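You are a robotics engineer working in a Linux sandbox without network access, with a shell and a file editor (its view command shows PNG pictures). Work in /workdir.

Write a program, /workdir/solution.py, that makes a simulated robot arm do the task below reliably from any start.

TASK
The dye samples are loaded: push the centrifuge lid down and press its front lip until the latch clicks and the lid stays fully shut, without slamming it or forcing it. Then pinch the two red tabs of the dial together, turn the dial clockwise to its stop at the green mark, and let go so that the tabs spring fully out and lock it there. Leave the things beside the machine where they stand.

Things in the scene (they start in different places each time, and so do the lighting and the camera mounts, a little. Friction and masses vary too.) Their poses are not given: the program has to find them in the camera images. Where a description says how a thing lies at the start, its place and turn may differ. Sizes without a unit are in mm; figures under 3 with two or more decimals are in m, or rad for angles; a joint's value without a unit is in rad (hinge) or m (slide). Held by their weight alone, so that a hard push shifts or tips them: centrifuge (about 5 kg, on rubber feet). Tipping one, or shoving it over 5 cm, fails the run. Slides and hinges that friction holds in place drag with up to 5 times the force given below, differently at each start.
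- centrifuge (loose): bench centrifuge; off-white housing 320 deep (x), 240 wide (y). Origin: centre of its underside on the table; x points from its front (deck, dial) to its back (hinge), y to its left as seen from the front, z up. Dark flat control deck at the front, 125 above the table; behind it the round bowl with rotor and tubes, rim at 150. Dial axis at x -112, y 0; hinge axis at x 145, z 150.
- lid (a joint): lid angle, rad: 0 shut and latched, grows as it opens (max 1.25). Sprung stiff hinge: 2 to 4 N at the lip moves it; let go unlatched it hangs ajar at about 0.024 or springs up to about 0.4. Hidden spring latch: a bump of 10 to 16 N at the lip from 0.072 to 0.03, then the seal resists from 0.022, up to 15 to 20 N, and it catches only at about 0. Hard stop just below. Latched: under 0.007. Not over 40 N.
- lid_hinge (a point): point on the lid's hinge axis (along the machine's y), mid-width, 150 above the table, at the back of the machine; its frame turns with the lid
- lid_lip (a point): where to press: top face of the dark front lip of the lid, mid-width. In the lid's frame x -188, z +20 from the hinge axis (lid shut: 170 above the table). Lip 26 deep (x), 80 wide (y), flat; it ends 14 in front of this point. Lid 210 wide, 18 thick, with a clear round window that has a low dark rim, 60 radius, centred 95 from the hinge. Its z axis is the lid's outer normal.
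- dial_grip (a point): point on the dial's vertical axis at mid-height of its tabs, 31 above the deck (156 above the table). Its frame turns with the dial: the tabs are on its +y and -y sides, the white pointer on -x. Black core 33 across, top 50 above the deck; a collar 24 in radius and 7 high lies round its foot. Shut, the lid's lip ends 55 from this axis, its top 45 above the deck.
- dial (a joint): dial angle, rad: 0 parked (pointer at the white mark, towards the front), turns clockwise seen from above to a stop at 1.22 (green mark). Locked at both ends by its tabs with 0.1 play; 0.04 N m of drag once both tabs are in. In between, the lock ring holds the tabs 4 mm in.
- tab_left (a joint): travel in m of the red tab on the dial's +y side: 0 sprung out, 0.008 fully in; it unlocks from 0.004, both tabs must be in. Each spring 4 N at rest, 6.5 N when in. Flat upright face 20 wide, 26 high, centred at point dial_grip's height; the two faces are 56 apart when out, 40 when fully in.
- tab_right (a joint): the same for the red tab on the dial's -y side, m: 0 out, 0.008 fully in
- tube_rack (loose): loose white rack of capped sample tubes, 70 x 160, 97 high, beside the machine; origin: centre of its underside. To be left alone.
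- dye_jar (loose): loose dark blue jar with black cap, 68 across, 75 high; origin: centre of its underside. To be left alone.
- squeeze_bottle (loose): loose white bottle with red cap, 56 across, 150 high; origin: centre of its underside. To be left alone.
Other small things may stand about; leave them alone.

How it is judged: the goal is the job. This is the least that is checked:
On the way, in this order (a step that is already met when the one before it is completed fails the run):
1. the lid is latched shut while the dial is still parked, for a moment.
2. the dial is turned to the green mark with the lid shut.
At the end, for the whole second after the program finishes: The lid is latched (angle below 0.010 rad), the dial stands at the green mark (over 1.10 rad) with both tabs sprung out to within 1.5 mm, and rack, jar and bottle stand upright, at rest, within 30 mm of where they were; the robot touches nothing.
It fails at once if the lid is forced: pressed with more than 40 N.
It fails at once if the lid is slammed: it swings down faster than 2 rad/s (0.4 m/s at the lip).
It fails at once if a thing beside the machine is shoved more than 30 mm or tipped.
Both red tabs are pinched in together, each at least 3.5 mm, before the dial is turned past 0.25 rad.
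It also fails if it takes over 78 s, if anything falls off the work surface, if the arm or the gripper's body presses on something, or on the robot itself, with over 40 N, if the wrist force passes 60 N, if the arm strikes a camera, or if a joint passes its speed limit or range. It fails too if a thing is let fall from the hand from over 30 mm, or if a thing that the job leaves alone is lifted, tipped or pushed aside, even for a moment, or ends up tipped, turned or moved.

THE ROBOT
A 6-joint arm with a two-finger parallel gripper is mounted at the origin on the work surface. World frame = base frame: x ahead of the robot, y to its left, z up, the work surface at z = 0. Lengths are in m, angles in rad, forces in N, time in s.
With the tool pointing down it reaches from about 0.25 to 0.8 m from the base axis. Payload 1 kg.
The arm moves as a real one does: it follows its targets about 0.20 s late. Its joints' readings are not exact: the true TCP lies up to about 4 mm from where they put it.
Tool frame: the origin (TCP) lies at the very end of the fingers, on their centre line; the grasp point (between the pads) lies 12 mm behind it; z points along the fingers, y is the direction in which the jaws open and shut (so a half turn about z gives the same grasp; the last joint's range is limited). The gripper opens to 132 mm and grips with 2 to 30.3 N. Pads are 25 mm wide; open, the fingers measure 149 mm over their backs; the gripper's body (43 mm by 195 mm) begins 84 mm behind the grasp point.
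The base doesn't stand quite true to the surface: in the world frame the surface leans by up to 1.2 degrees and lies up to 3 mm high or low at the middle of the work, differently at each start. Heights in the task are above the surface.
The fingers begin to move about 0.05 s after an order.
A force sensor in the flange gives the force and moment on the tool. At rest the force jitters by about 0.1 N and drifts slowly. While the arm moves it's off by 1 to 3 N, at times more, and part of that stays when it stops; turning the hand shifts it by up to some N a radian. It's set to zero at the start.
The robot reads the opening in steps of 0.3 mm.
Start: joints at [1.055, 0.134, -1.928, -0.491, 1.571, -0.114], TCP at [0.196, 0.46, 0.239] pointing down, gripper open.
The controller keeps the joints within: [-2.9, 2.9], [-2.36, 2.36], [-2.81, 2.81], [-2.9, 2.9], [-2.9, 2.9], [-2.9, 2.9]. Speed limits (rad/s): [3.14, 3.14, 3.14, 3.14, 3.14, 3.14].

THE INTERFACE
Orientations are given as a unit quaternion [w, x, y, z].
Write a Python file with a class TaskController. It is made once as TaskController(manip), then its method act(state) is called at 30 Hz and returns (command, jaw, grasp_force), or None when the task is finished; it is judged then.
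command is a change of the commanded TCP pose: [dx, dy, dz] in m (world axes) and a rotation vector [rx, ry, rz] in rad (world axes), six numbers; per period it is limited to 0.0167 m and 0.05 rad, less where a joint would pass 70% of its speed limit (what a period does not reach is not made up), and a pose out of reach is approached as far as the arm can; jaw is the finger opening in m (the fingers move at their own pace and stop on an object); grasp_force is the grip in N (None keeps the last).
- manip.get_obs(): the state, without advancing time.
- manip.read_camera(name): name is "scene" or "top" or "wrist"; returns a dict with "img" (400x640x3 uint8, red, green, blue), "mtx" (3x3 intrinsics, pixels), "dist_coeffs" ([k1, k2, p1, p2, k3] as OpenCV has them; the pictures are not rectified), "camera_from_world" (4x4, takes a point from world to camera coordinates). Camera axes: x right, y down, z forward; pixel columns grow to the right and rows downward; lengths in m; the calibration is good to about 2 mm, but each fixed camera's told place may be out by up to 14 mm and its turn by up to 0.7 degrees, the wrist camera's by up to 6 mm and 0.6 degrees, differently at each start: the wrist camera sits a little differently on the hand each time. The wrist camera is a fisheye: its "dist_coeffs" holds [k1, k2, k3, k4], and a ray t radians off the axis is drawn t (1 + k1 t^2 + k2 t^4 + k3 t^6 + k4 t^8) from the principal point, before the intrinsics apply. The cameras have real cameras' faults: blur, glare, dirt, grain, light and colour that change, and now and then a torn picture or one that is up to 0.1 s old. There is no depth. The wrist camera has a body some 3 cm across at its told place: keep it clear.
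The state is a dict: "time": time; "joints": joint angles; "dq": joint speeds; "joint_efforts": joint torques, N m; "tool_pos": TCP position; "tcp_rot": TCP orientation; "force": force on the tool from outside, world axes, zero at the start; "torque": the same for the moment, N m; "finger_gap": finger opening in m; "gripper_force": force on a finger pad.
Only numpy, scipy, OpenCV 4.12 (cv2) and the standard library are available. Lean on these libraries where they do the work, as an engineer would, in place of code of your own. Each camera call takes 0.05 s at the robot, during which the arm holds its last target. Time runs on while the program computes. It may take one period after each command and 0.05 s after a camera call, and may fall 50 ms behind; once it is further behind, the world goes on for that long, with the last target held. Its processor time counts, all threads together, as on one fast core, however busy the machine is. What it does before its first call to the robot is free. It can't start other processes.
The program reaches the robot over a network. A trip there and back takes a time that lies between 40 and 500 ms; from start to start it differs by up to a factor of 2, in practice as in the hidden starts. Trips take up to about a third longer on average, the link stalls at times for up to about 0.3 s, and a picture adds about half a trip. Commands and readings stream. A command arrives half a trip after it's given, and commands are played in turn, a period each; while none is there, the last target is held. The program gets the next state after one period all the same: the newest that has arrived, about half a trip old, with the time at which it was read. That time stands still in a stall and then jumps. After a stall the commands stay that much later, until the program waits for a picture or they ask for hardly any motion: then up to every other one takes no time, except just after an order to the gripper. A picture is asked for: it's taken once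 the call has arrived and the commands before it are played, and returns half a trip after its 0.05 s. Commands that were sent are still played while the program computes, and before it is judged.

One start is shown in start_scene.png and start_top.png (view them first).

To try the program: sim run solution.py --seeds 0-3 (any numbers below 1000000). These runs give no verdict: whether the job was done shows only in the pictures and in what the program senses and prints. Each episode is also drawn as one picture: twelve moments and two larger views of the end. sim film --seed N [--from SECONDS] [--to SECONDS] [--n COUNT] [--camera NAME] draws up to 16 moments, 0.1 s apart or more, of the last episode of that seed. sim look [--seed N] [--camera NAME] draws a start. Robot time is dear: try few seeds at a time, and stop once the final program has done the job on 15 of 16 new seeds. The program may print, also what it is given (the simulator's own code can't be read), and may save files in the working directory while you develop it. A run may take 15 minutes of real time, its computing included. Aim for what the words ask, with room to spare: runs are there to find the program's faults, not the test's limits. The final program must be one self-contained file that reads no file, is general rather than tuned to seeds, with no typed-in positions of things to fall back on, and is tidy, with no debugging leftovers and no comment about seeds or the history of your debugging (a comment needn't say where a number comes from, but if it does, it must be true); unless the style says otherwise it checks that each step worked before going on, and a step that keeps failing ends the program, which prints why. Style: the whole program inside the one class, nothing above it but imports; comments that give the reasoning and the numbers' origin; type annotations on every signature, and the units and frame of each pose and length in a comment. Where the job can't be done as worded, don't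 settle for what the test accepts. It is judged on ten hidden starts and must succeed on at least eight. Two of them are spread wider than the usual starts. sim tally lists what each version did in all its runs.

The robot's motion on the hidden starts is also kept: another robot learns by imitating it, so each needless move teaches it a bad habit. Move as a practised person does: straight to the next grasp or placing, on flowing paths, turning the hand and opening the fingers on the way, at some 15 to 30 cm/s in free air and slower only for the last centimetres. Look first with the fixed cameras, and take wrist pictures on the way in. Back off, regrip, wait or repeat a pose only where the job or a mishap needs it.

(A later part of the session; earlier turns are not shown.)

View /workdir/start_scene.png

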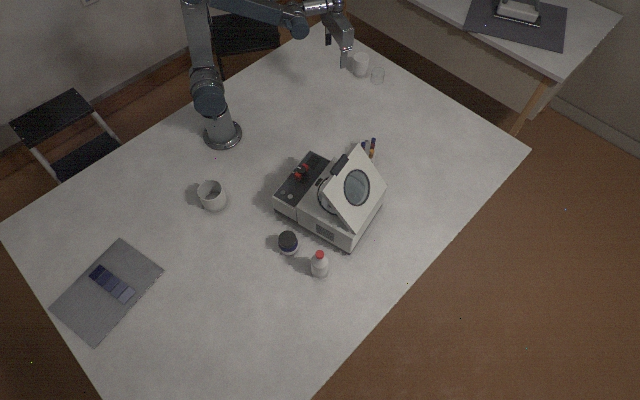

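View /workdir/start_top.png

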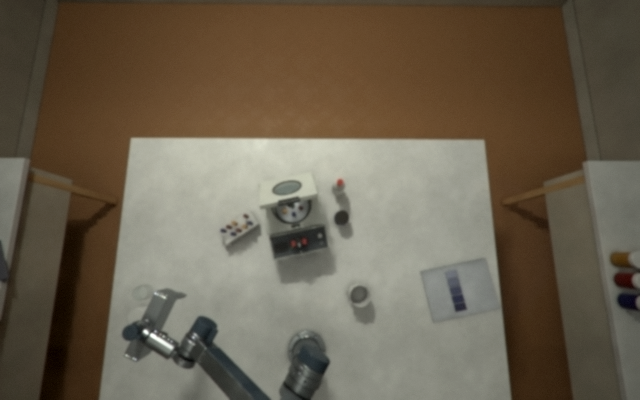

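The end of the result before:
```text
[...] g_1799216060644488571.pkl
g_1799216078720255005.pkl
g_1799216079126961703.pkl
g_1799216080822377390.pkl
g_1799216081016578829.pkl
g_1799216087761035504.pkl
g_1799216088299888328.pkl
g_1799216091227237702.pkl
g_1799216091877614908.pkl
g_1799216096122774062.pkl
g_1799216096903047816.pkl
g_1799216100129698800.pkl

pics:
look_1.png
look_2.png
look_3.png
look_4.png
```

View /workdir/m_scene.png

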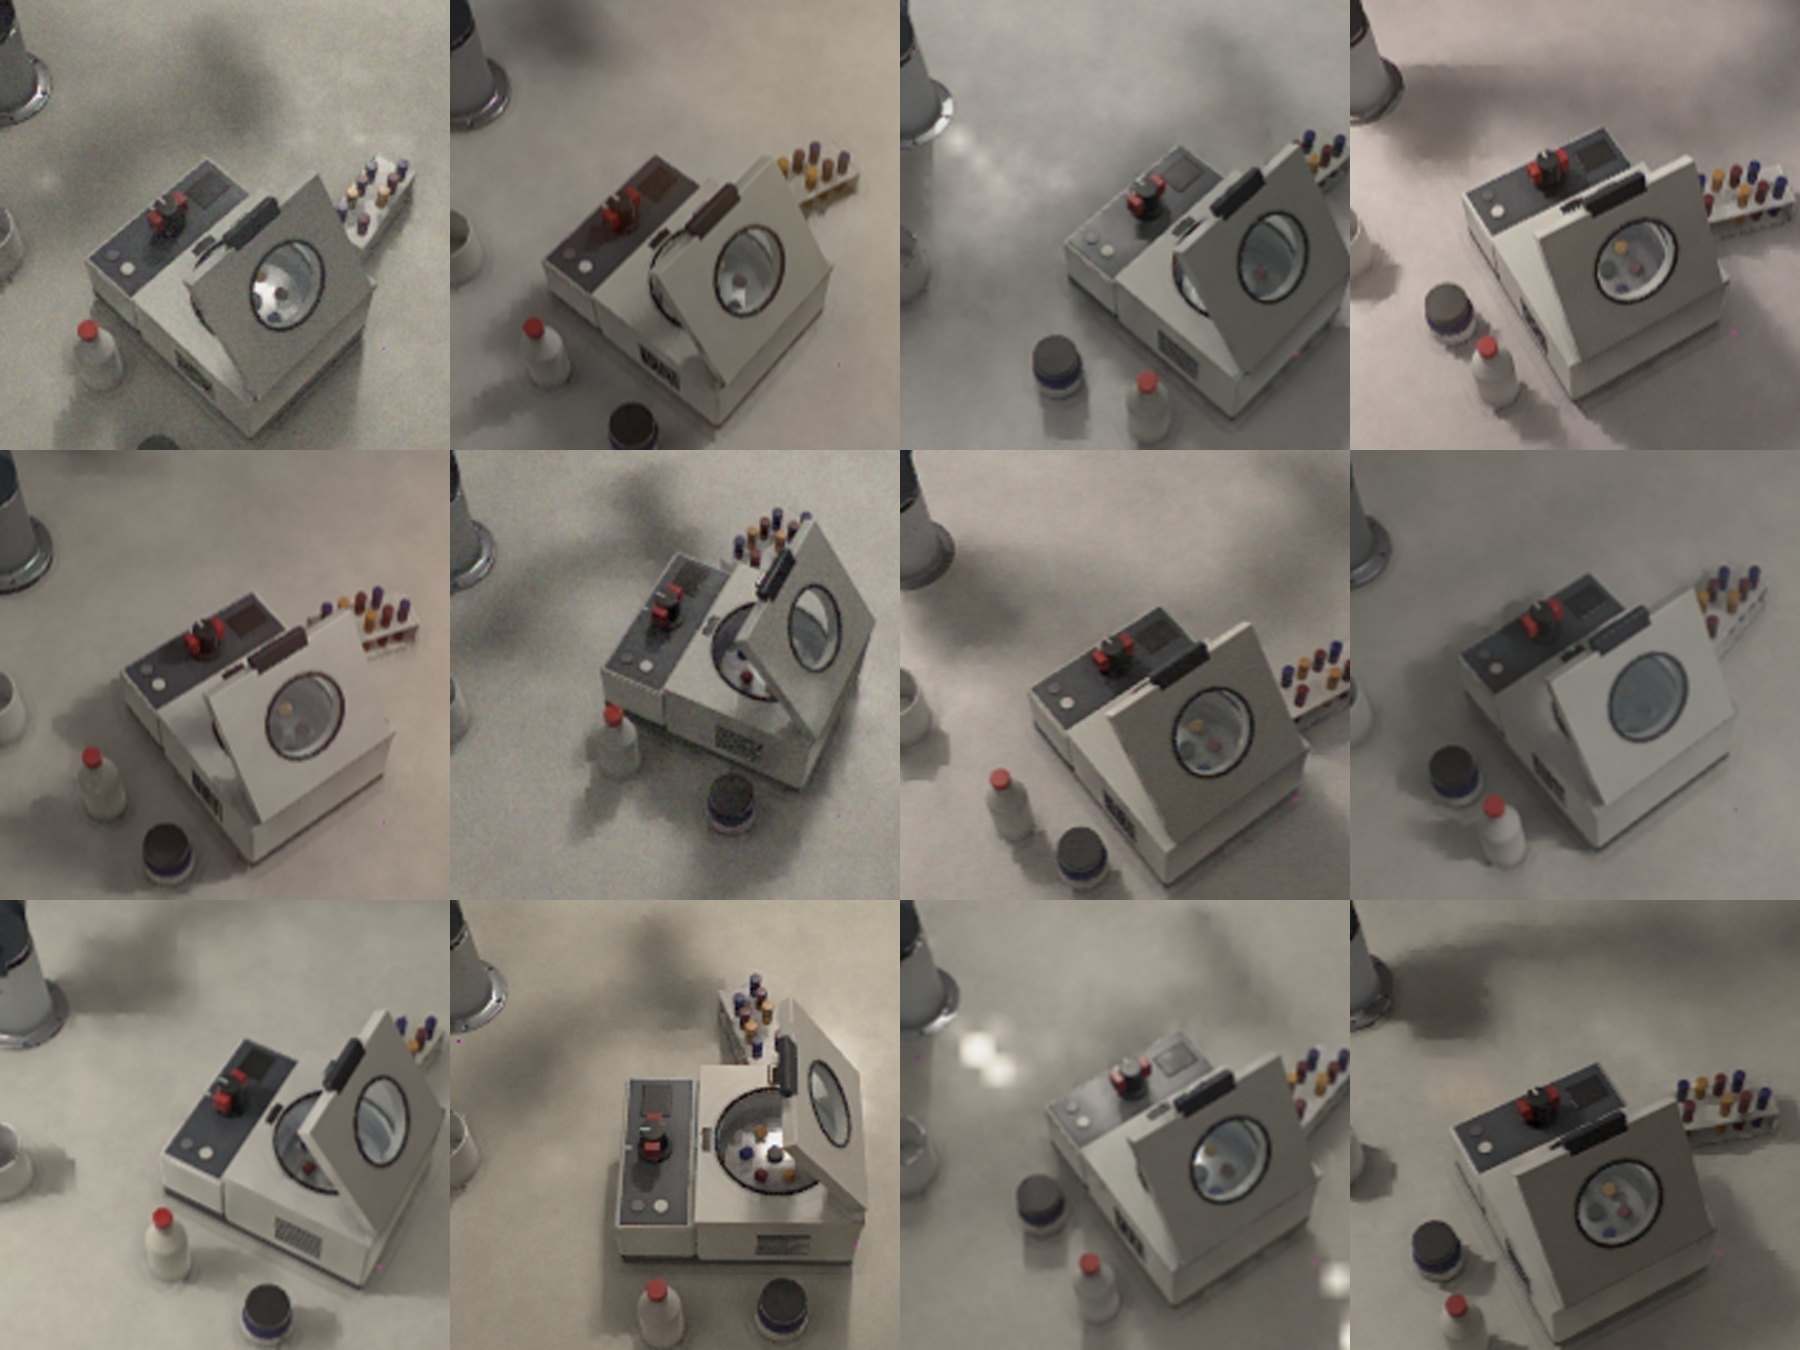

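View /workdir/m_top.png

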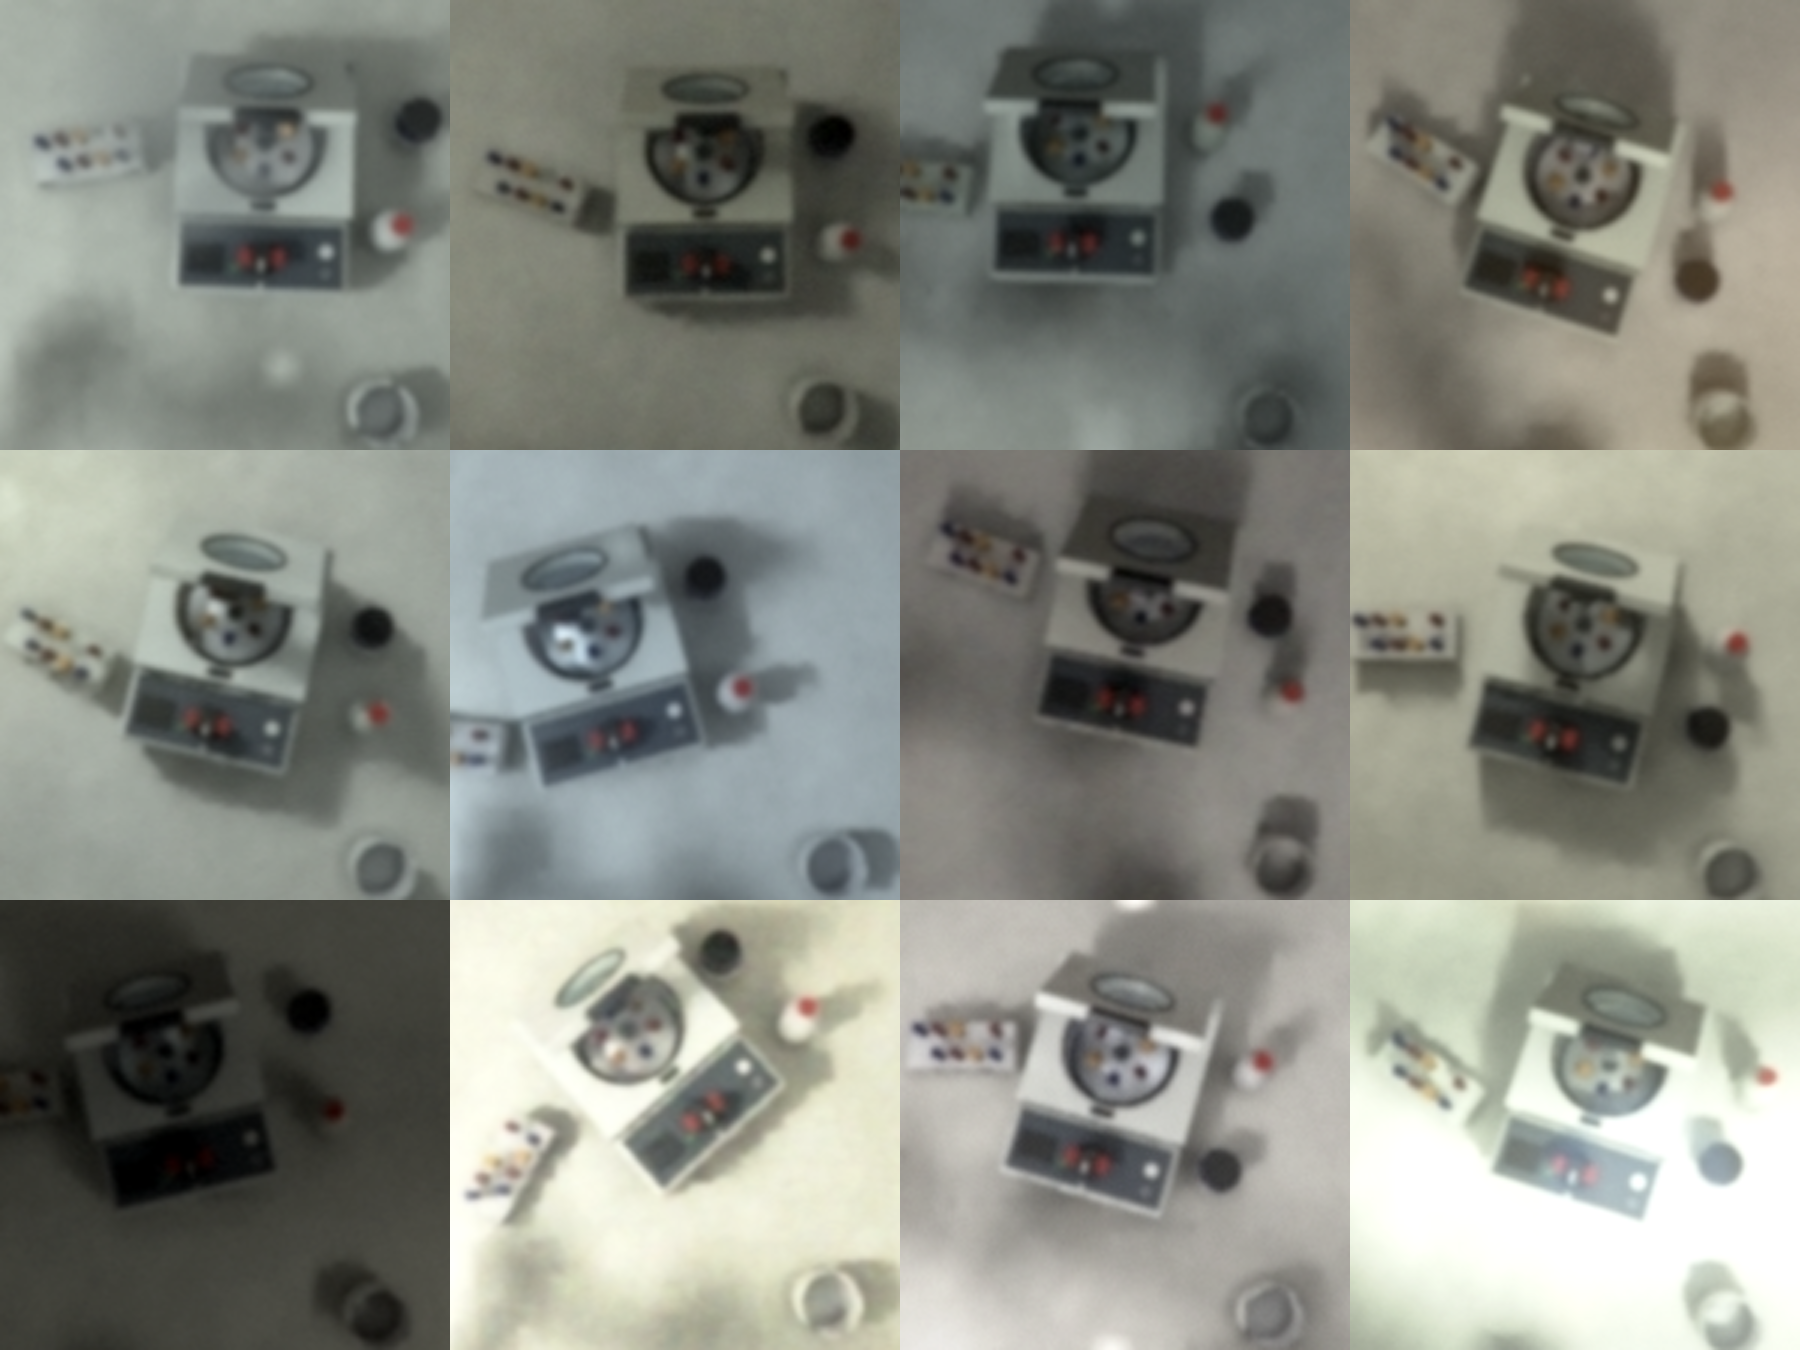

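```bash
cd /workdir; cat > dev/t1.py <<'E'
import pickle,glob,cv2,numpy as np
from scipy.spatial.transform import Rotation as R
np.set_printoptions(precision=4,suppress=True,linewidth=150)
fs=sorted(glob.glob('data/g_*.pkl'))
T=[]
for f in fs:
    d=pickle.load(open(f,'rb')); st=d['st']
    W=np.eye(4); W[:3,:3]=R.from_quat(st['tcp_rot'],scalar_first=True).as_matrix(); W[:3,3]=st['tool_pos']
    C=np.linalg.inv(W)@np.linalg.inv(d['wrist']['camera_from_world'])
    print(st['tool_pos'],C[:3,3],R.from_matrix(C[:3,:3]).as_rotvec(),d['wrist']['mtx'][[0,1,0,1],[0,1,2,2]],np.linalg.inv(d['top']['camera_from_world'])[:3,3],np.linalg.inv(d['scene']['camera_from_world'])[:3,3])
    T.append(d['wrist']['img'][200:])
cv2.imwrite('m.png',np.vstack([np.hstack(T[i:i+3]) for i in range(0,12,3)])[:,:,::-1])
d=pickle.load(open(fs[0],'rb'))['top']
p=d['camera_from_world']@[.5,0.0,.15,1]; u=d['mtx']@p[:3]/p[2]
Ci=np.linalg.inv(d['camera_from_world'])
for q,z in [((262,258),.165),((180,287),.125),((346,289),.125),((180,222),.125)]:
    px=u[:2]+(np.array(q)-224.5)/3; r=Ci[:3,:3]@np.linalg.solve(d['mtx'],[*px,1]); print(Ci[:3,3]+r*(z-Ci[2,3])/r[2])
E
python3 dev/t1.py
```

View /workdir/m.png

```text
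[0.1954 0.46   0.238 ] [ 0.0815  0.0004 -0.1569] [-0.2368 -0.2384  1.5571] [419.3 419.  319.5 199.5] [ 0.4105 -0.0493  1.3298] [ 0.9816 -0.4966  1.2744]
[0.1954 0.46   0.238 ] [ 0.0815  0.0005 -0.157 ] [-0.2368 -0.2384  1.5571] [419.3 419.  319.5 199.5] [ 0.3963 -0.0266  1.3551] [ 0.9935 -0.4871  1.2494]
[0.1952 0.4597 0.2376] [ 0.0815  0.0004 -0.1569] [-0.2369 -0.2385  1.5571] [419.3 419.  319.5 199.5] [ 0.4049 -0.0195  1.3449] [ 1.0078 -0.5001  1.2245]
[0.1954 0.46   0.238 ] [ 0.0815  0.0004 -0.1569] [-0.2368 -0.2384  1.5571] [419.3 419.  319.5 199.5] [ 0.4012 -0.0305  1.347 ] [ 1.0113 -0.4563  1.2627]
[0.1954 0.46   0.238 ] [ 0.0815  0.0004 -0.157 ] [-0.2368 -0.2384  1.5571] [419.3 419.  319.5 199.5] [ 0.3864 -0.0319  1.3494] [ 0.9748 -0.4906  1.2597]
[0.1954 0.46   0.238 ] [ 0.0815  0.0005 -0.157 ] [-0.2368 -0.2384  1.5571] [419.3 419.  319.5 199.5] [ 0.3973 -0.0346  1.3311] [ 0.9918 -0.5111  1.2504]
[0.1953 0.4597 0.2376] [ 0.0815  0.0004 -0.1569] [-0.2369 -0.2385  1.5571] [419.3 419.  319.5 199.5] [ 0.4395 -0.0404  1.3445] [ 1.0028 -0.4858  1.2634]
[0.1954 0.46   0.238 ] [ 0.0815  0.0004 -0.157 ] [-0.2368 -0.2384  1.5571] [419.3 419.  319.5 199.5] [ 0.365  -0.0562  1.3272] [ 0.9617 -0.5129  1.2302]
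[0.1954 0.46   0.238 ] [ 0.0815  0.0005 -0.157 ] [-0.2368 -0.2384  1.5571] [419.3 419.  319.5 199.5] [ 0.428  -0.0167  1.3453] [ 1.0276 -0.4763  1.2297]
[0.1954 0.46   0.2381] [ 0.0815  0.0005 -0.157 ] [-0.2368 -0.2384  1.5571] [419.3 419.  319.5 199.5] [ 0.4204 -0.0101  1.352 ] [ 1.0006 -0.4621  1.2428]
[0.1954 0.46   0.238 ] [ 0.0815  0.0004 -0.157 ] [-0.2368 -0.2384  1.5571] [419.3 419.  319.5 199.5] [ 0.4427 -0.0483  1.3572] [ 1.0013 -0.4797  1.2515]
[0.1954 0.46   0.238 ] [ 0.0815  0.0005 -0.157 ] [-0.2368 -0.2384  1.5571] [419.3 419.  319.5 199.5] [ 0.3789 -0.023   1.3515] [ 0.9647 -0.4555  1.2591]
[ 0.4538 -0.05    0.165 ]
[0.4175 0.0624 0.125 ]
[ 0.4119 -0.1637  0.125 ]
[0.5062 0.0625 0.125 ]
```

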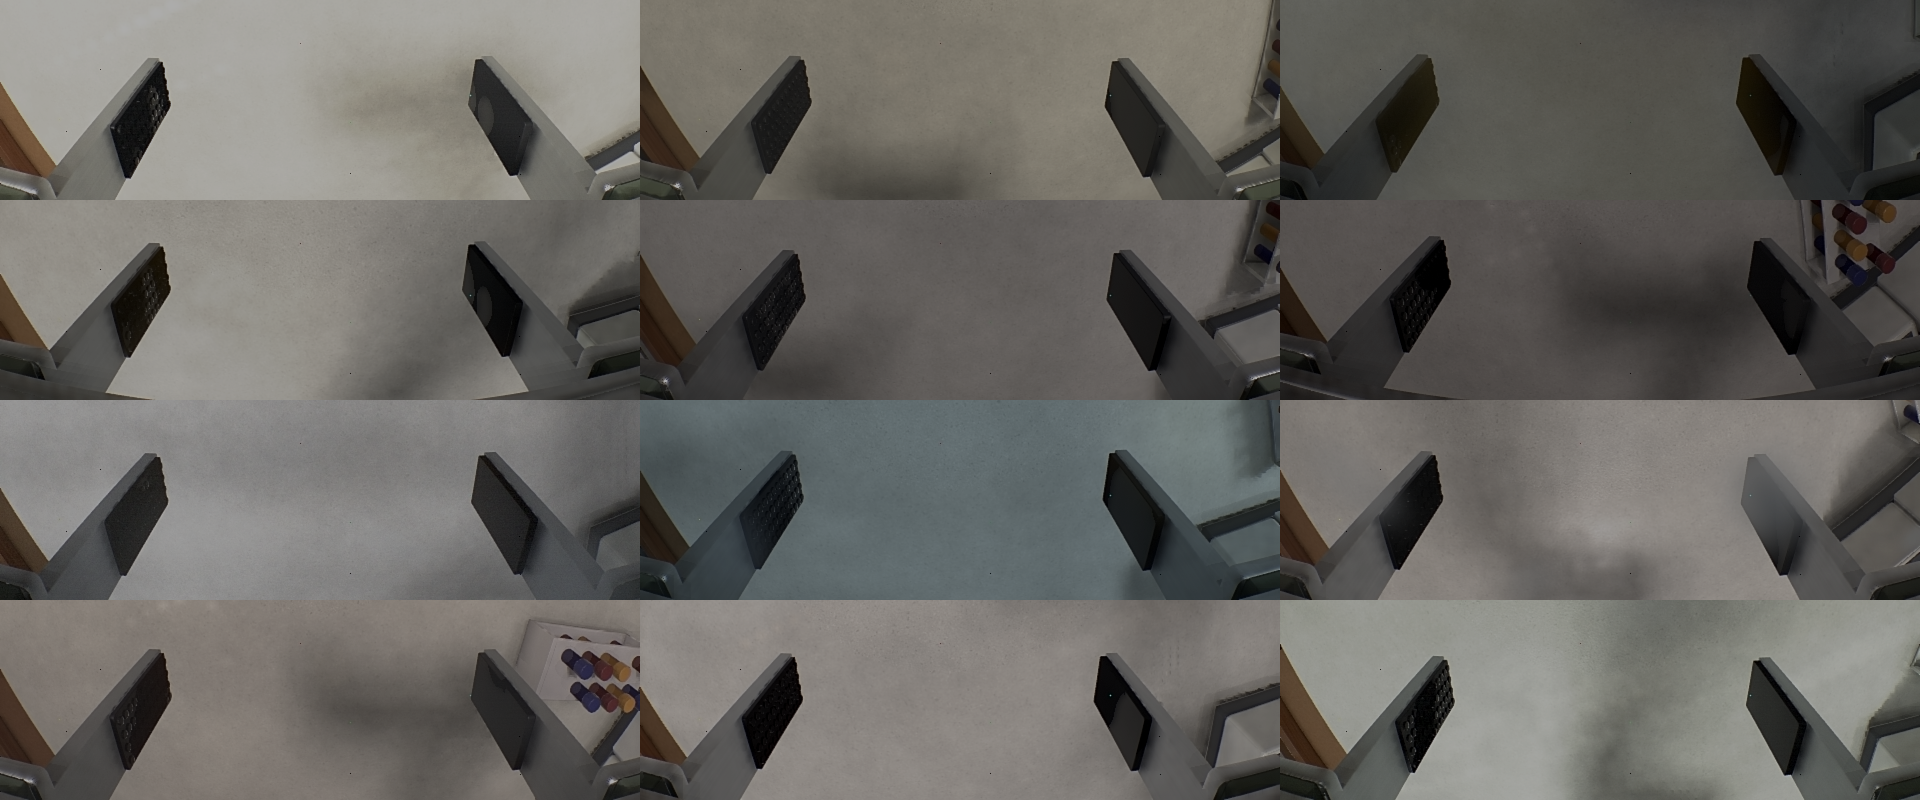

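```bash
cd /workdir; cat > dev/survey.py <<'E'
import numpy as np, pickle
from scipy.spatial.transform import Rotation as R
def down(yaw): return R.from_euler('z',yaw)*R.from_euler('x',np.pi)
class TaskController:
    def __init__(s, manip):
        s.m=manip; s.g=None; s.log=[]; s.pics=[]; s.jaw=.132; s.tag=''
    def act(s, st):
        s.st=st
        if s.g is None:
            s.p=st['tool_pos'].copy(); s.r=R.from_quat(st['tcp_rot'],scalar_first=True); s.g=s.run()
        try: p,r=next(s.g)
        except StopIteration:
            pickle.dump((s.log,s.pics),open('/workdir/data/survey.pkl','wb')); return None
        c=np.r_[p-s.p,(r*s.r.inv()).as_rotvec()]; s.p,s.r=p,r
        s.log.append((s.tag,p,r.as_quat(),st))
        return c,s.jaw,20
    def move(s,p,r,T):
        p0,r0=s.p,s.r; v=(r*r0.inv()).as_rotvec(); n=int(T*30)
        for i in range(1,n+1):
            u=i/n; u=u*u*(3-2*u); yield p0+(np.array(p)-p0)*u, R.from_rotvec(v*u)*r0
    def wait(s,T):
        for i in range(int(T*30)): yield s.p,s.r
    def pic(s,cams=('wrist',)):
        yield from s.wait(.5)
        for c in cams: s.pics.append((c,s.m.read_camera(c),s.m.get_obs()))
    def run(s):
        yaw=-.025; O=np.array([.567,-.053,0]); M=R.from_euler('z',yaw); W=lambda *a:O+M.apply(a)
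        yield from s.pic()
        yield from s.move([.3,.35,.38],down(.6),1.2)
        yield from s.move(W(-.1,.1,.36),down(yaw),1.5); yield from s.pic()
        yield from s.move(W(-.13,0,.25),down(yaw),1.2); yield from s.pic()
        yield from s.move(W(-.05,0,.38),down(yaw),1.2); yield from s.pic()
        s.jaw=0
        yield from s.move(W(.10,0,.38),down(yaw),1.2); yield from s.pic()
        def lip(a): return W(.145-.188*np.cos(a)+.02*np.sin(a)+.008,0,.15+.188*np.sin(a)+.02*np.cos(a))
        yield from s.move(lip(1.2),down(yaw),1); yield from s.pic()
        s.tag='arc'
        for a in np.linspace(1.2,.12,120): yield lip(a),s.r
        yield from s.pic()
        s.tag='press'
        for i in range(400):
            if s.st['force'][2]>27: break
            yield s.p-[0,0,.005/30],s.r
        s.tag='hold'
        yield from s.pic()
        s.tag='up'
        yield from s.move(s.p+[0,0,.015],s.r,1.5)
        s.tag='free'
        s.jaw=.07
        yield from s.move(W(-.07,0,.22),s.r,1); yield from s.pic()
        yield from s.move(W(-.112,0,.2),s.r,1); yield from s.pic(('wrist','scene','top'))
        yield from s.move(W(-.112,0,.22),down(yaw-1.22),1.5); yield from s.pic()
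E
sim run dev/survey.py --seeds 0; cat > dev/t2.py <<'E'
import pickle,cv2,numpy as np
np.set_printoptions(precision=4,suppress=True,linewidth=150)
log,pics=pickle.load(open('data/survey.pkl','rb'))
T=[p[1]['img'] for p in pics]
print(len(T))
while len(T)%3: T.append(T[0]*0)
cv2.imwrite('m.png',np.vstack([np.hstack(T[i:i+3]) for i in range(0,len(T),3)])[:,:,::-1])
for i,(tag,p,q,st) in enumerate(log):
    if tag in('arc','press','hold','up') and i%3==0: print(tag,'%.2f'%st['time'],p*1000//.1/10,st['tool_pos']*1000//.1/10,st['force'].round(1),st['torque'].round(2))
E
python3 dev/t2.py
```

View /workdir/m.png

```text
seed 0: ran (31.45 s)
  peaks (forces smoothed over 0.04 s; joint_speed as a share of its limit): {'wrist_N': 47.05, 'joint_speed': 0.37}
seed 0 drawn, picture: /workdir/pics/film_13_0.png
1 run
13
arc 11.33 [670.4 -55.6 332.4] [670.6 -55.4 333.3] [ 3.1 -4.2 -0.5] [-0.15 -0.11 -0.04]
arc 11.67 [665.5 -55.5 331. ] [670.6 -55.4 333.1] [ 3.1 -4.1 -0.4] [-0.14 -0.11 -0.04]
arc 11.77 [660.6 -55.4 329.5] [670.6 -55.4 333.1] [ 3.3 -4.1 -0.5] [-0.13 -0.11 -0.04]
arc 11.87 [655.7 -55.3 327.8] [670.2 -55.4 331.3] [ 3.3 -4.  -0. ] [-0.13 -0.14 -0.04]
arc 11.97 [650.9 -55.1 326. ] [666.9 -54.8 327. ] [ 4.3 -4.  -1. ] [-0.13 -0.15 -0.05]
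arc 12.06 [646.1 -55.  324. ] [662.8 -54.1 326.6] [ 4.1 -3.4 -0.8] [-0.13 -0.14 -0.05]
arc 12.17 [641.4 -54.9 321.9] [658.  -53.3 327.5] [ 3.9 -4.  -0.9] [-0.13 -0.13 -0.05]
arc 12.28 [636.8 -54.8 319.7] [652.9 -52.5 326.6] [ 3.3 -2.9 -0.2] [-0.09 -0.11 -0.04]
arc 12.36 [632.2 -54.7 317.4] [648.9 -52.7 325.2] [ 4.2 -3.4 -0.1] [-0.12 -0.14 -0.04]
arc 12.47 [627.7 -54.6 315. ] [643.7 -53.4 323.1] [ 4.1 -3.3  0. ] [-0.13 -0.15 -0.04]
arc 12.57 [623.2 -54.5 312.4] [639.  -54.  321.1] [ 4.1 -3.  -0.1] [-0.12 -0.14 -0.05]
arc 12.66 [618.8 -54.3 309.7] [634.7 -54.2 319. ] [ 4.4 -4.1  0.1] [-0.13 -0.14 -0.05]
arc 12.77 [614.5 -54.2 306.9] [629.8 -54.3 316.5] [ 4.2 -3.4 -0. ] [-0.11 -0.15 -0.05]
arc 12.85 [610.3 -54.1 304. ] [626.  -54.3 314.4] [ 3.7 -4.   0.2] [-0.13 -0.14 -0.05]
arc 12.97 [606.1 -54.  300.9] [621.5 -54.1 312.1] [ 7.2 -4.2  0.9] [-0.11 -0.67 -0.07]
arc 13.07 [602.1 -53.9 297.8] [617.  -53.9 309.2] [ 6.7 -3.   1.7] [-0.04 -0.54 -0.07]
arc 13.16 [598.1 -53.8 294.5] [613.  -53.8 306.6] [ 6.  -3.1  2. ] [ 0.01 -0.47 -0.06]
arc 13.28 [594.2 -53.7 291.1] [608.  -53.6 303.1] [ 4.9 -3.3  2. ] [ 0.06 -0.34 -0.06]
arc 13.35 [590.4 -53.6 287.7] [604.9 -53.5 300.8] [ 4.9 -2.6  3.6] [ 0.13 -0.25 -0.06]
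arc 13.47 [586.7 -53.5 284.1] [600.2 -53.4 296.9] [ 3.7 -2.2  3.8] [ 0.16 -0.16 -0.06]
arc 13.57 [583.1 -53.5 280.4] [596.2 -53.3 293.4] [ 3.9 -2.5  3.6] [ 0.16 -0.15 -0.06]
arc 13.67 [579.6 -53.4 276.6] [592.3 -53.3 289.8] [ 4.4 -2.2  3.8] [ 0.19 -0.13 -0.07]
arc 13.76 [576.2 -53.3 272.8] [588.8 -53.2 286.5] [ 4.4 -2.3  3.4] [ 0.19 -0.13 -0.07]
arc 13.87 [572.9 -53.2 268.8] [584.8 -53.1 282.5] [ 3.3 -1.9  4.2] [ 0.21 -0.08 -0.06]
arc 13.97 [569.7 -53.1 264.7] [581.3 -53.1 278.7] [ 2.9 -2.1  4.5] [ 0.22 -0.05 -0.06]
arc 14.06 [566.7 -53.  260.6] [578.1 -53.  275.2] [ 3.5 -1.3  3.9] [ 0.24 -0.05 -0.07]
arc 14.17 [563.7 -53.  256.4] [574.5 -52.9 270.9] [ 3.7 -2.   4.5] [ 0.22 -0.05 -0.07]
arc 14.28 [560.9 -52.9 252.1] [571.  -52.8 266.5] [ 3.5 -2.4  3.7] [ 0.24 -0.02 -0.06]
arc 14.37 [558.1 -52.8 247.7] [568.2 -52.7 262.8] [ 3.4 -2.   3.9] [ 0.25 -0.01 -0.07]
arc 14.47 [555.5 -52.8 243.3] [565.2 -52.6 258.6] [ 3.7 -2.2  4.1] [ 0.24 -0.   -0.07]
arc 14.57 [553.1 -52.7 238.8] [562.3 -52.6 254.3] [ 3.1 -2.5  3.9] [ 0.25  0.05 -0.07]
arc 14.67 [550.7 -52.6 234.2] [559.5 -52.5 250. ] [ 3.5 -1.4  3.9] [ 0.31  0.02 -0.07]
arc 14.77 [548.5 -52.6 229.6] [556.8 -52.5 245.6] [ 3.4 -1.4  4.3] [ 0.31  0.06 -0.07]
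arc 14.87 [546.4 -52.5 224.9] [554.3 -52.4 241.1] [ 2.9 -2.1  3.4] [ 0.31  0.06 -0.07]
arc 14.97 [544.4 -52.5 220.1] [551.9 -52.4 236.5] [ 2.6 -1.6  4.1] [ 0.33  0.09 -0.06]
arc 15.07 [542.6 -52.4 215.3] [549.4 -52.3 231.6] [ 2.8 -1.6  4.2] [ 0.35  0.06 -0.07]
arc 15.17 [540.8 -52.4 210.5] [547.5 -52.2 227.8] [ 2.7 -1.1  3.5] [ 0.42 -0.   -0.07]
arc 15.27 [539.3 -52.4 205.6] [545.6 -52.1 223.9] [ 4.3 -1.   3. ] [ 0.46 -0.19 -0.08]
arc 15.37 [537.8 -52.3 200.6] [544.  -52.1 220.4] [ 5.3 -1.4  2.3] [ 0.42 -0.39 -0.07]
arc 15.47 [536.5 -52.3 195.6] [542.1 -52.1 215.5] [ 3.6 -0.6  3.2] [ 0.5  -0.12 -0.07]
arc 15.57 [535.7 -52.3 192.3] [540.1 -52.1 209.4] [ 3.8 -1.3  3.4] [ 0.46  0.03 -0.08]
arc 15.67 [535.7 -52.3 192.3] [538.4 -52.2 203.7] [ 3.4 -1.2  3.1] [ 0.41  0.14 -0.07]
arc 15.77 [535.7 -52.3 192.3] [537.  -52.2 198.4] [ 2.2 -1.1  3.4] [ 0.44  0.24 -0.07]
arc 15.87 [535.7 -52.3 192.3] [536.  -52.1 194.5] [ 2.4 -0.5  3.3] [ 0.46  0.13 -0.06]
arc 15.95 [535.7 -52.3 192.3] [535.7 -52.1 193.4] [ 2.  -0.6  3.5] [ 0.41  0.24 -0.06]
press 16.07 [535.7 -52.3 192.1] [535.8 -52.2 193.1] [ 1.6 -1.   3.7] [ 0.4   0.35 -0.06]
press 16.38 [535.7 -52.3 191.6] [535.8 -52.2 192.9] [ 1.2 -1.2  4. ] [ 0.34  0.36 -0.05]
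press 16.48 [535.7 -52.3 191.1] [535.8 -52.2 192.8] [ 1.3 -1.   3.8] [ 0.34  0.36 -0.06]
press 16.57 [535.7 -52.3 190.6] [535.9 -52.3 192.8] [ 1.2 -1.6  3.6] [ 0.26  0.38 -0.05]
press 16.68 [535.7 -52.3 190.1] [535.8 -52.2 192.4] [ 1.  -1.7  3.6] [ 0.23  0.38 -0.05]
press 16.77 [535.7 -52.3 189.6] [535.7 -52.2 192. ] [ 0.9 -1.9  3.6] [ 0.21  0.44 -0.04]
press 16.88 [535.7 -52.3 189.1] [535.7 -52.2 191.5] [ 1.2 -2.3  3.8] [ 0.16  0.44 -0.05]
press 16.98 [535.7 -52.3 188.6] [535.7 -52.3 191. ] [ 1.1 -2.9  3.9] [ 0.1   0.49 -0.05]
press 17.08 [535.7 -52.3 188.1] [535.7 -52.3 190.5] [ 0.9 -2.9  4.5] [ 0.08  0.52 -0.04]
press 17.18 [535.7 -52.3 187.6] [535.7 -52.3 190. ] [ 0.4 -3.   4. ] [ 0.05  0.56 -0.04]
press 17.28 [535.7 -52.3 187.1] [535.8 -52.3 189.5] [ 0.8 -3.2  3.9] [ 0.01  0.5  -0.05]
press 17.38 [535.7 -52.3 186.6] [535.8 -52.3 189. ] [ 0.8 -3.8  3.9] [-0.01  0.54 -0.03]
press 17.48 [535.7 -52.3 186.1] [535.8 -52.3 188.6] [ 0.5 -3.9  3.6] [-0.05  0.54 -0.04]
press 17.58 [535.7 -52.3 185.6] [535.8 -52.3 188. ] [ 0.1 -4.   3.3] [-0.04  0.58 -0.04]
press 17.68 [535.7 -52.3 185.1] [535.8 -52.3 187.6] [-0.1 -4.   3.1] [-0.05  0.58 -0.03]
press 17.78 [535.7 -52.3 184.6] [535.8 -52.3 187. ] [-0.2 -3.5  3.7] [-0.03  0.6  -0.03]
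press 17.88 [535.7 -52.3 184.1] [535.8 -52.3 186.5] [ 0.  -3.3  3.5] [-0.03  0.59 -0.03]
press 17.98 [535.7 -52.3 183.6] [535.8 -52.3 186. ] [ 0.2 -3.5  3.9] [-0.03  0.57 -0.03]
press 18.08 [535.7 -52.3 183.1] [535.8 -52.3 185.5] [ 0.8 -3.3  4. ] [-0.02  0.56 -0.03]
press 18.18 [535.7 -52.3 182.6] [535.8 -52.3 185. ] [ 0.6 -3.5  3.6] [-0.03  0.57 -0.03]
press 18.27 [535.7 -52.3 182.1] [535.8 -52.3 184.6] [ 0.1 -3.6  3.8] [-0.04  0.62 -0.03]
press 18.38 [535.7 -52.3 181.6] [535.8 -52.3 184. ] [ 0.6 -3.7  3.9] [-0.06  0.58 -0.04]
press 18.49 [535.7 -52.3 181.1] [535.8 -52.3 183.5] [ 0.6 -3.9  4.1] [-0.06  0.55 -0.04]
press 18.58 [535.7 -52.3 180.6] [535.8 -52.3 183. ] [ 0.4 -4.1  4.4] [-0.08  0.62 -0.04]
press 18.68 [535.7 -52.3 180.1] [535.8 -52.3 182.5] [-0.1 -3.7  4.1] [-0.09  0.63 -0.03]
press 18.77 [535.7 -52.3 179.6] [535.8 -52.3 182.2] [-1.8 -3.7  5.9] [-0.06  0.98 -0.03]
press 18.88 [535.7 -52.3 179.1] [535.8 -52.3 182. ] [-3.7 -3.5  8.6] [ 0.01  1.46 -0.03]
press 18.98 [535.7 -52.3 178.6] [535.9 -52.3 181.8] [-5.9 -3.4 11. ] [ 0.06  1.93 -0.03]
press 19.08 [535.7 -52.3 178.1] [535.9 -52.3 181.7] [-8.1 -3.1 13.4] [ 0.12  2.36 -0.03]
press 19.18 [535.7 -52.3 177.6] [535.8 -52.3 181.3] [-9.2 -2.8 14.2] [ 0.14  2.51 -0.02]
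press 19.28 [535.7 -52.3 177.1] [535.8 -52.3 180.8] [-9.7 -2.6 14.2] [ 0.14  2.63 -0.02]
press 19.38 [535.7 -52.3 176.6] [535.8 -52.3 180.4] [-10.3  -2.8  14.3] [ 0.15  2.69 -0.02]
press 19.48 [535.7 -52.3 176.1] [535.7 -52.3 179.8] [-10.7  -2.5  15.1] [ 0.15  2.82 -0.02]
press 19.57 [535.7 -52.3 175.6] [535.6 -52.3 179.3] [-10.5  -2.3  15.7] [ 0.16  2.9  -0.02]
press 19.68 [535.7 -52.3 175.1] [535.7 -52.3 178.8] [-11.2  -2.1  16.4] [ 0.19  2.96 -0.01]
press 19.78 [535.7 -52.3 174.6] [535.6 -52.2 178.3] [-11.5  -2.3  16.6] [ 0.18  3.08 -0.01]
press 19.88 [535.7 -52.3 174.1] [535.5 -52.2 177.8] [-12.6  -2.4  16.8] [ 0.18  3.19 -0.02]
press 19.98 [535.7 -52.3 173.6] [535.6 -52.2 177.4] [-10.4  -2.7  16.2] [ 0.16  2.8  -0.02]
press 20.08 [535.7 -52.3 173.1] [535.6 -52.2 176.9] [-12.5  -1.8  17.1] [ 0.23  3.19 -0.01]
press 20.18 [535.7 -52.3 172.6] [535.5 -52.2 176.3] [-9.  -2.5 14.4] [ 0.15  2.6  -0.01]
press 20.28 [535.7 -52.3 172.1] [535.6 -52.2 175.4] [-5.8 -3.5  9.8] [ 0.03  1.77 -0.02]
press 20.38 [535.7 -52.3 171.6] [535.6 -52.2 174.5] [-5.8 -3.5 10. ] [ 0.04  1.85 -0.01]
press 20.48 [535.7 -52.3 171.1] [535.5 -52.2 174.1] [-6.6 -3.3 11.1] [ 0.09  2.07 -0.  ]
press 20.57 [535.7 -52.3 170.6] [535.5 -52.2 173.7] [-7.6 -3.1 12.1] [ 0.12  2.31 -0.01]
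press 20.68 [535.7 -52.3 170.1] [535.5 -52.2 173.3] [-8.7 -3.  13.3] [ 0.15  2.53 -0.  ]
press 20.78 [535.7 -52.3 169.6] [535.4 -52.2 172.9] [-10.1  -2.7  14.1] [0.17 2.71 0.  ]
press 20.88 [535.7 -52.3 169.1] [535.4 -52.2 172.4] [-11.1  -2.8  15.1] [0.18 2.89 0.  ]
press 20.98 [535.7 -52.3 168.6] [535.3 -52.2 171.9] [-12.1  -2.7  15.8] [0.2  3.05 0.02]
press 21.08 [535.7 -52.3 168.1] [535.3 -52.2 171.5] [-13.1  -2.7  16.8] [0.22 3.28 0.02]
press 21.18 [535.7 -52.3 167.6] [535.2 -52.2 171. ] [-14.1  -2.3  17.5] [0.23 3.42 0.03]
press 21.29 [535.7 -52.3 167.1] [535.1 -52.2 170.5] [-16.6  -1.8  20.6] [0.31 3.92 0.04]
press 21.39 [535.7 -52.3 166.6] [535.2 -52.2 170.5] [-19.3  -1.6  23.4] [0.39 4.41 0.06]
press 21.48 [535.7 -52.3 166.1] [535.2 -52.2 170.3] [-20.9  -1.1  24.8] [0.45 4.71 0.06]
press 21.58 [535.7 -52.3 165.6] [535.2 -52.2 170. ] [-22.3  -1.   25.9] [0.49 5.   0.06]
hold 21.68 [535.7 -52.3 165.3] [535.2 -52.2 169.6] [-23.7  -0.7  27.3] [0.53 5.29 0.07]
hold 21.77 [535.7 -52.3 165.3] [535.2 -52.2 169.4] [-25.1  -0.5  29. ] [0.58 5.54 0.07]
hold 21.88 [535.7 -52.3 165.3] [535.2 -52.2 169. ] [-26.9  -0.5  31.4] [0.62 5.87 0.08]
hold 21.98 [535.7 -52.3 165.3] [535.2 -52.2 168.7] [-28.4  -0.2  32.6] [0.66 6.1  0.09]
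hold 22.08 [535.7 -52.3 165.3] [535.1 -52.2 168.6] [-28.9  -0.2  33.2] [0.68 6.21 0.08]
up 22.15 [535.7 -52.3 165.3] [535.2 -52.2 168.6] [-29.3  -0.   33.1] [0.68 6.24 0.08]
up 22.65 [535.7 -52.3 165.6] [535.2 -52.2 168.6] [-29.3  -0.2  33.4] [0.69 6.28 0.08]
up 22.75 [535.7 -52.3 166.3] [535.2 -52.2 168.6] [-29.2  -0.   33.2] [0.69 6.27 0.08]
up 22.85 [535.7 -52.3 167.2] [535.2 -52.2 168.6] [-29.2   0.   33.3] [0.69 6.27 0.08]
up 22.95 [535.7 -52.3 168.3] [535.2 -52.2 168.6] [-29.3  -0.   33.4] [0.69 6.28 0.08]
up 23.05 [535.7 -52.3 169.7] [535.2 -52.2 168.6] [-29.4  -0.   33.5] [0.69 6.28 0.09]
up 23.15 [535.7 -52.3 171.1] [535.1 -52.2 168.6] [-27.9  -0.2  33.1] [0.65 6.03 0.08]
up 23.25 [535.7 -52.3 172.6] [535.1 -52.2 168.6] [-24.   -0.8  33.1] [0.52 5.22 0.08]
up 23.34 [535.7 -52.3 174.1] [535.  -52.1 168.6] [-18.2  -1.7  28.5] [0.35 4.12 0.06]
up 23.44 [535.7 -52.3 175.5] [535.  -52.1 169.3] [-15.   -2.1  24.8] [0.23 3.48 0.03]
up 23.55 [535.7 -52.3 176.9] [535.  -52.1 170.3] [-9.6 -3.1 19.9] [0.08 2.57 0.01]
up 23.64 [535.7 -52.3 178.1] [534.9 -52.1 170.7] [-1.3 -5.   9.7] [-0.22  0.89 -0.03]
up 23.75 [535.7 -52.3 179.1] [534.8 -52.1 171. ] [ 5.1 -5.4  1.7] [-0.37 -0.42 -0.05]
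up 23.81 [535.7 -52.3 179.8] [534.2 -51.8 171. ] [ 4.6 -4.1  0.1] [-0.17 -0.22 -0.05]
up 23.96 [535.7 -52.3 180.2] [534.2 -51.8 174.3] [ 4.3 -3.5 -1. ] [-0.13 -0.13 -0.04]
```

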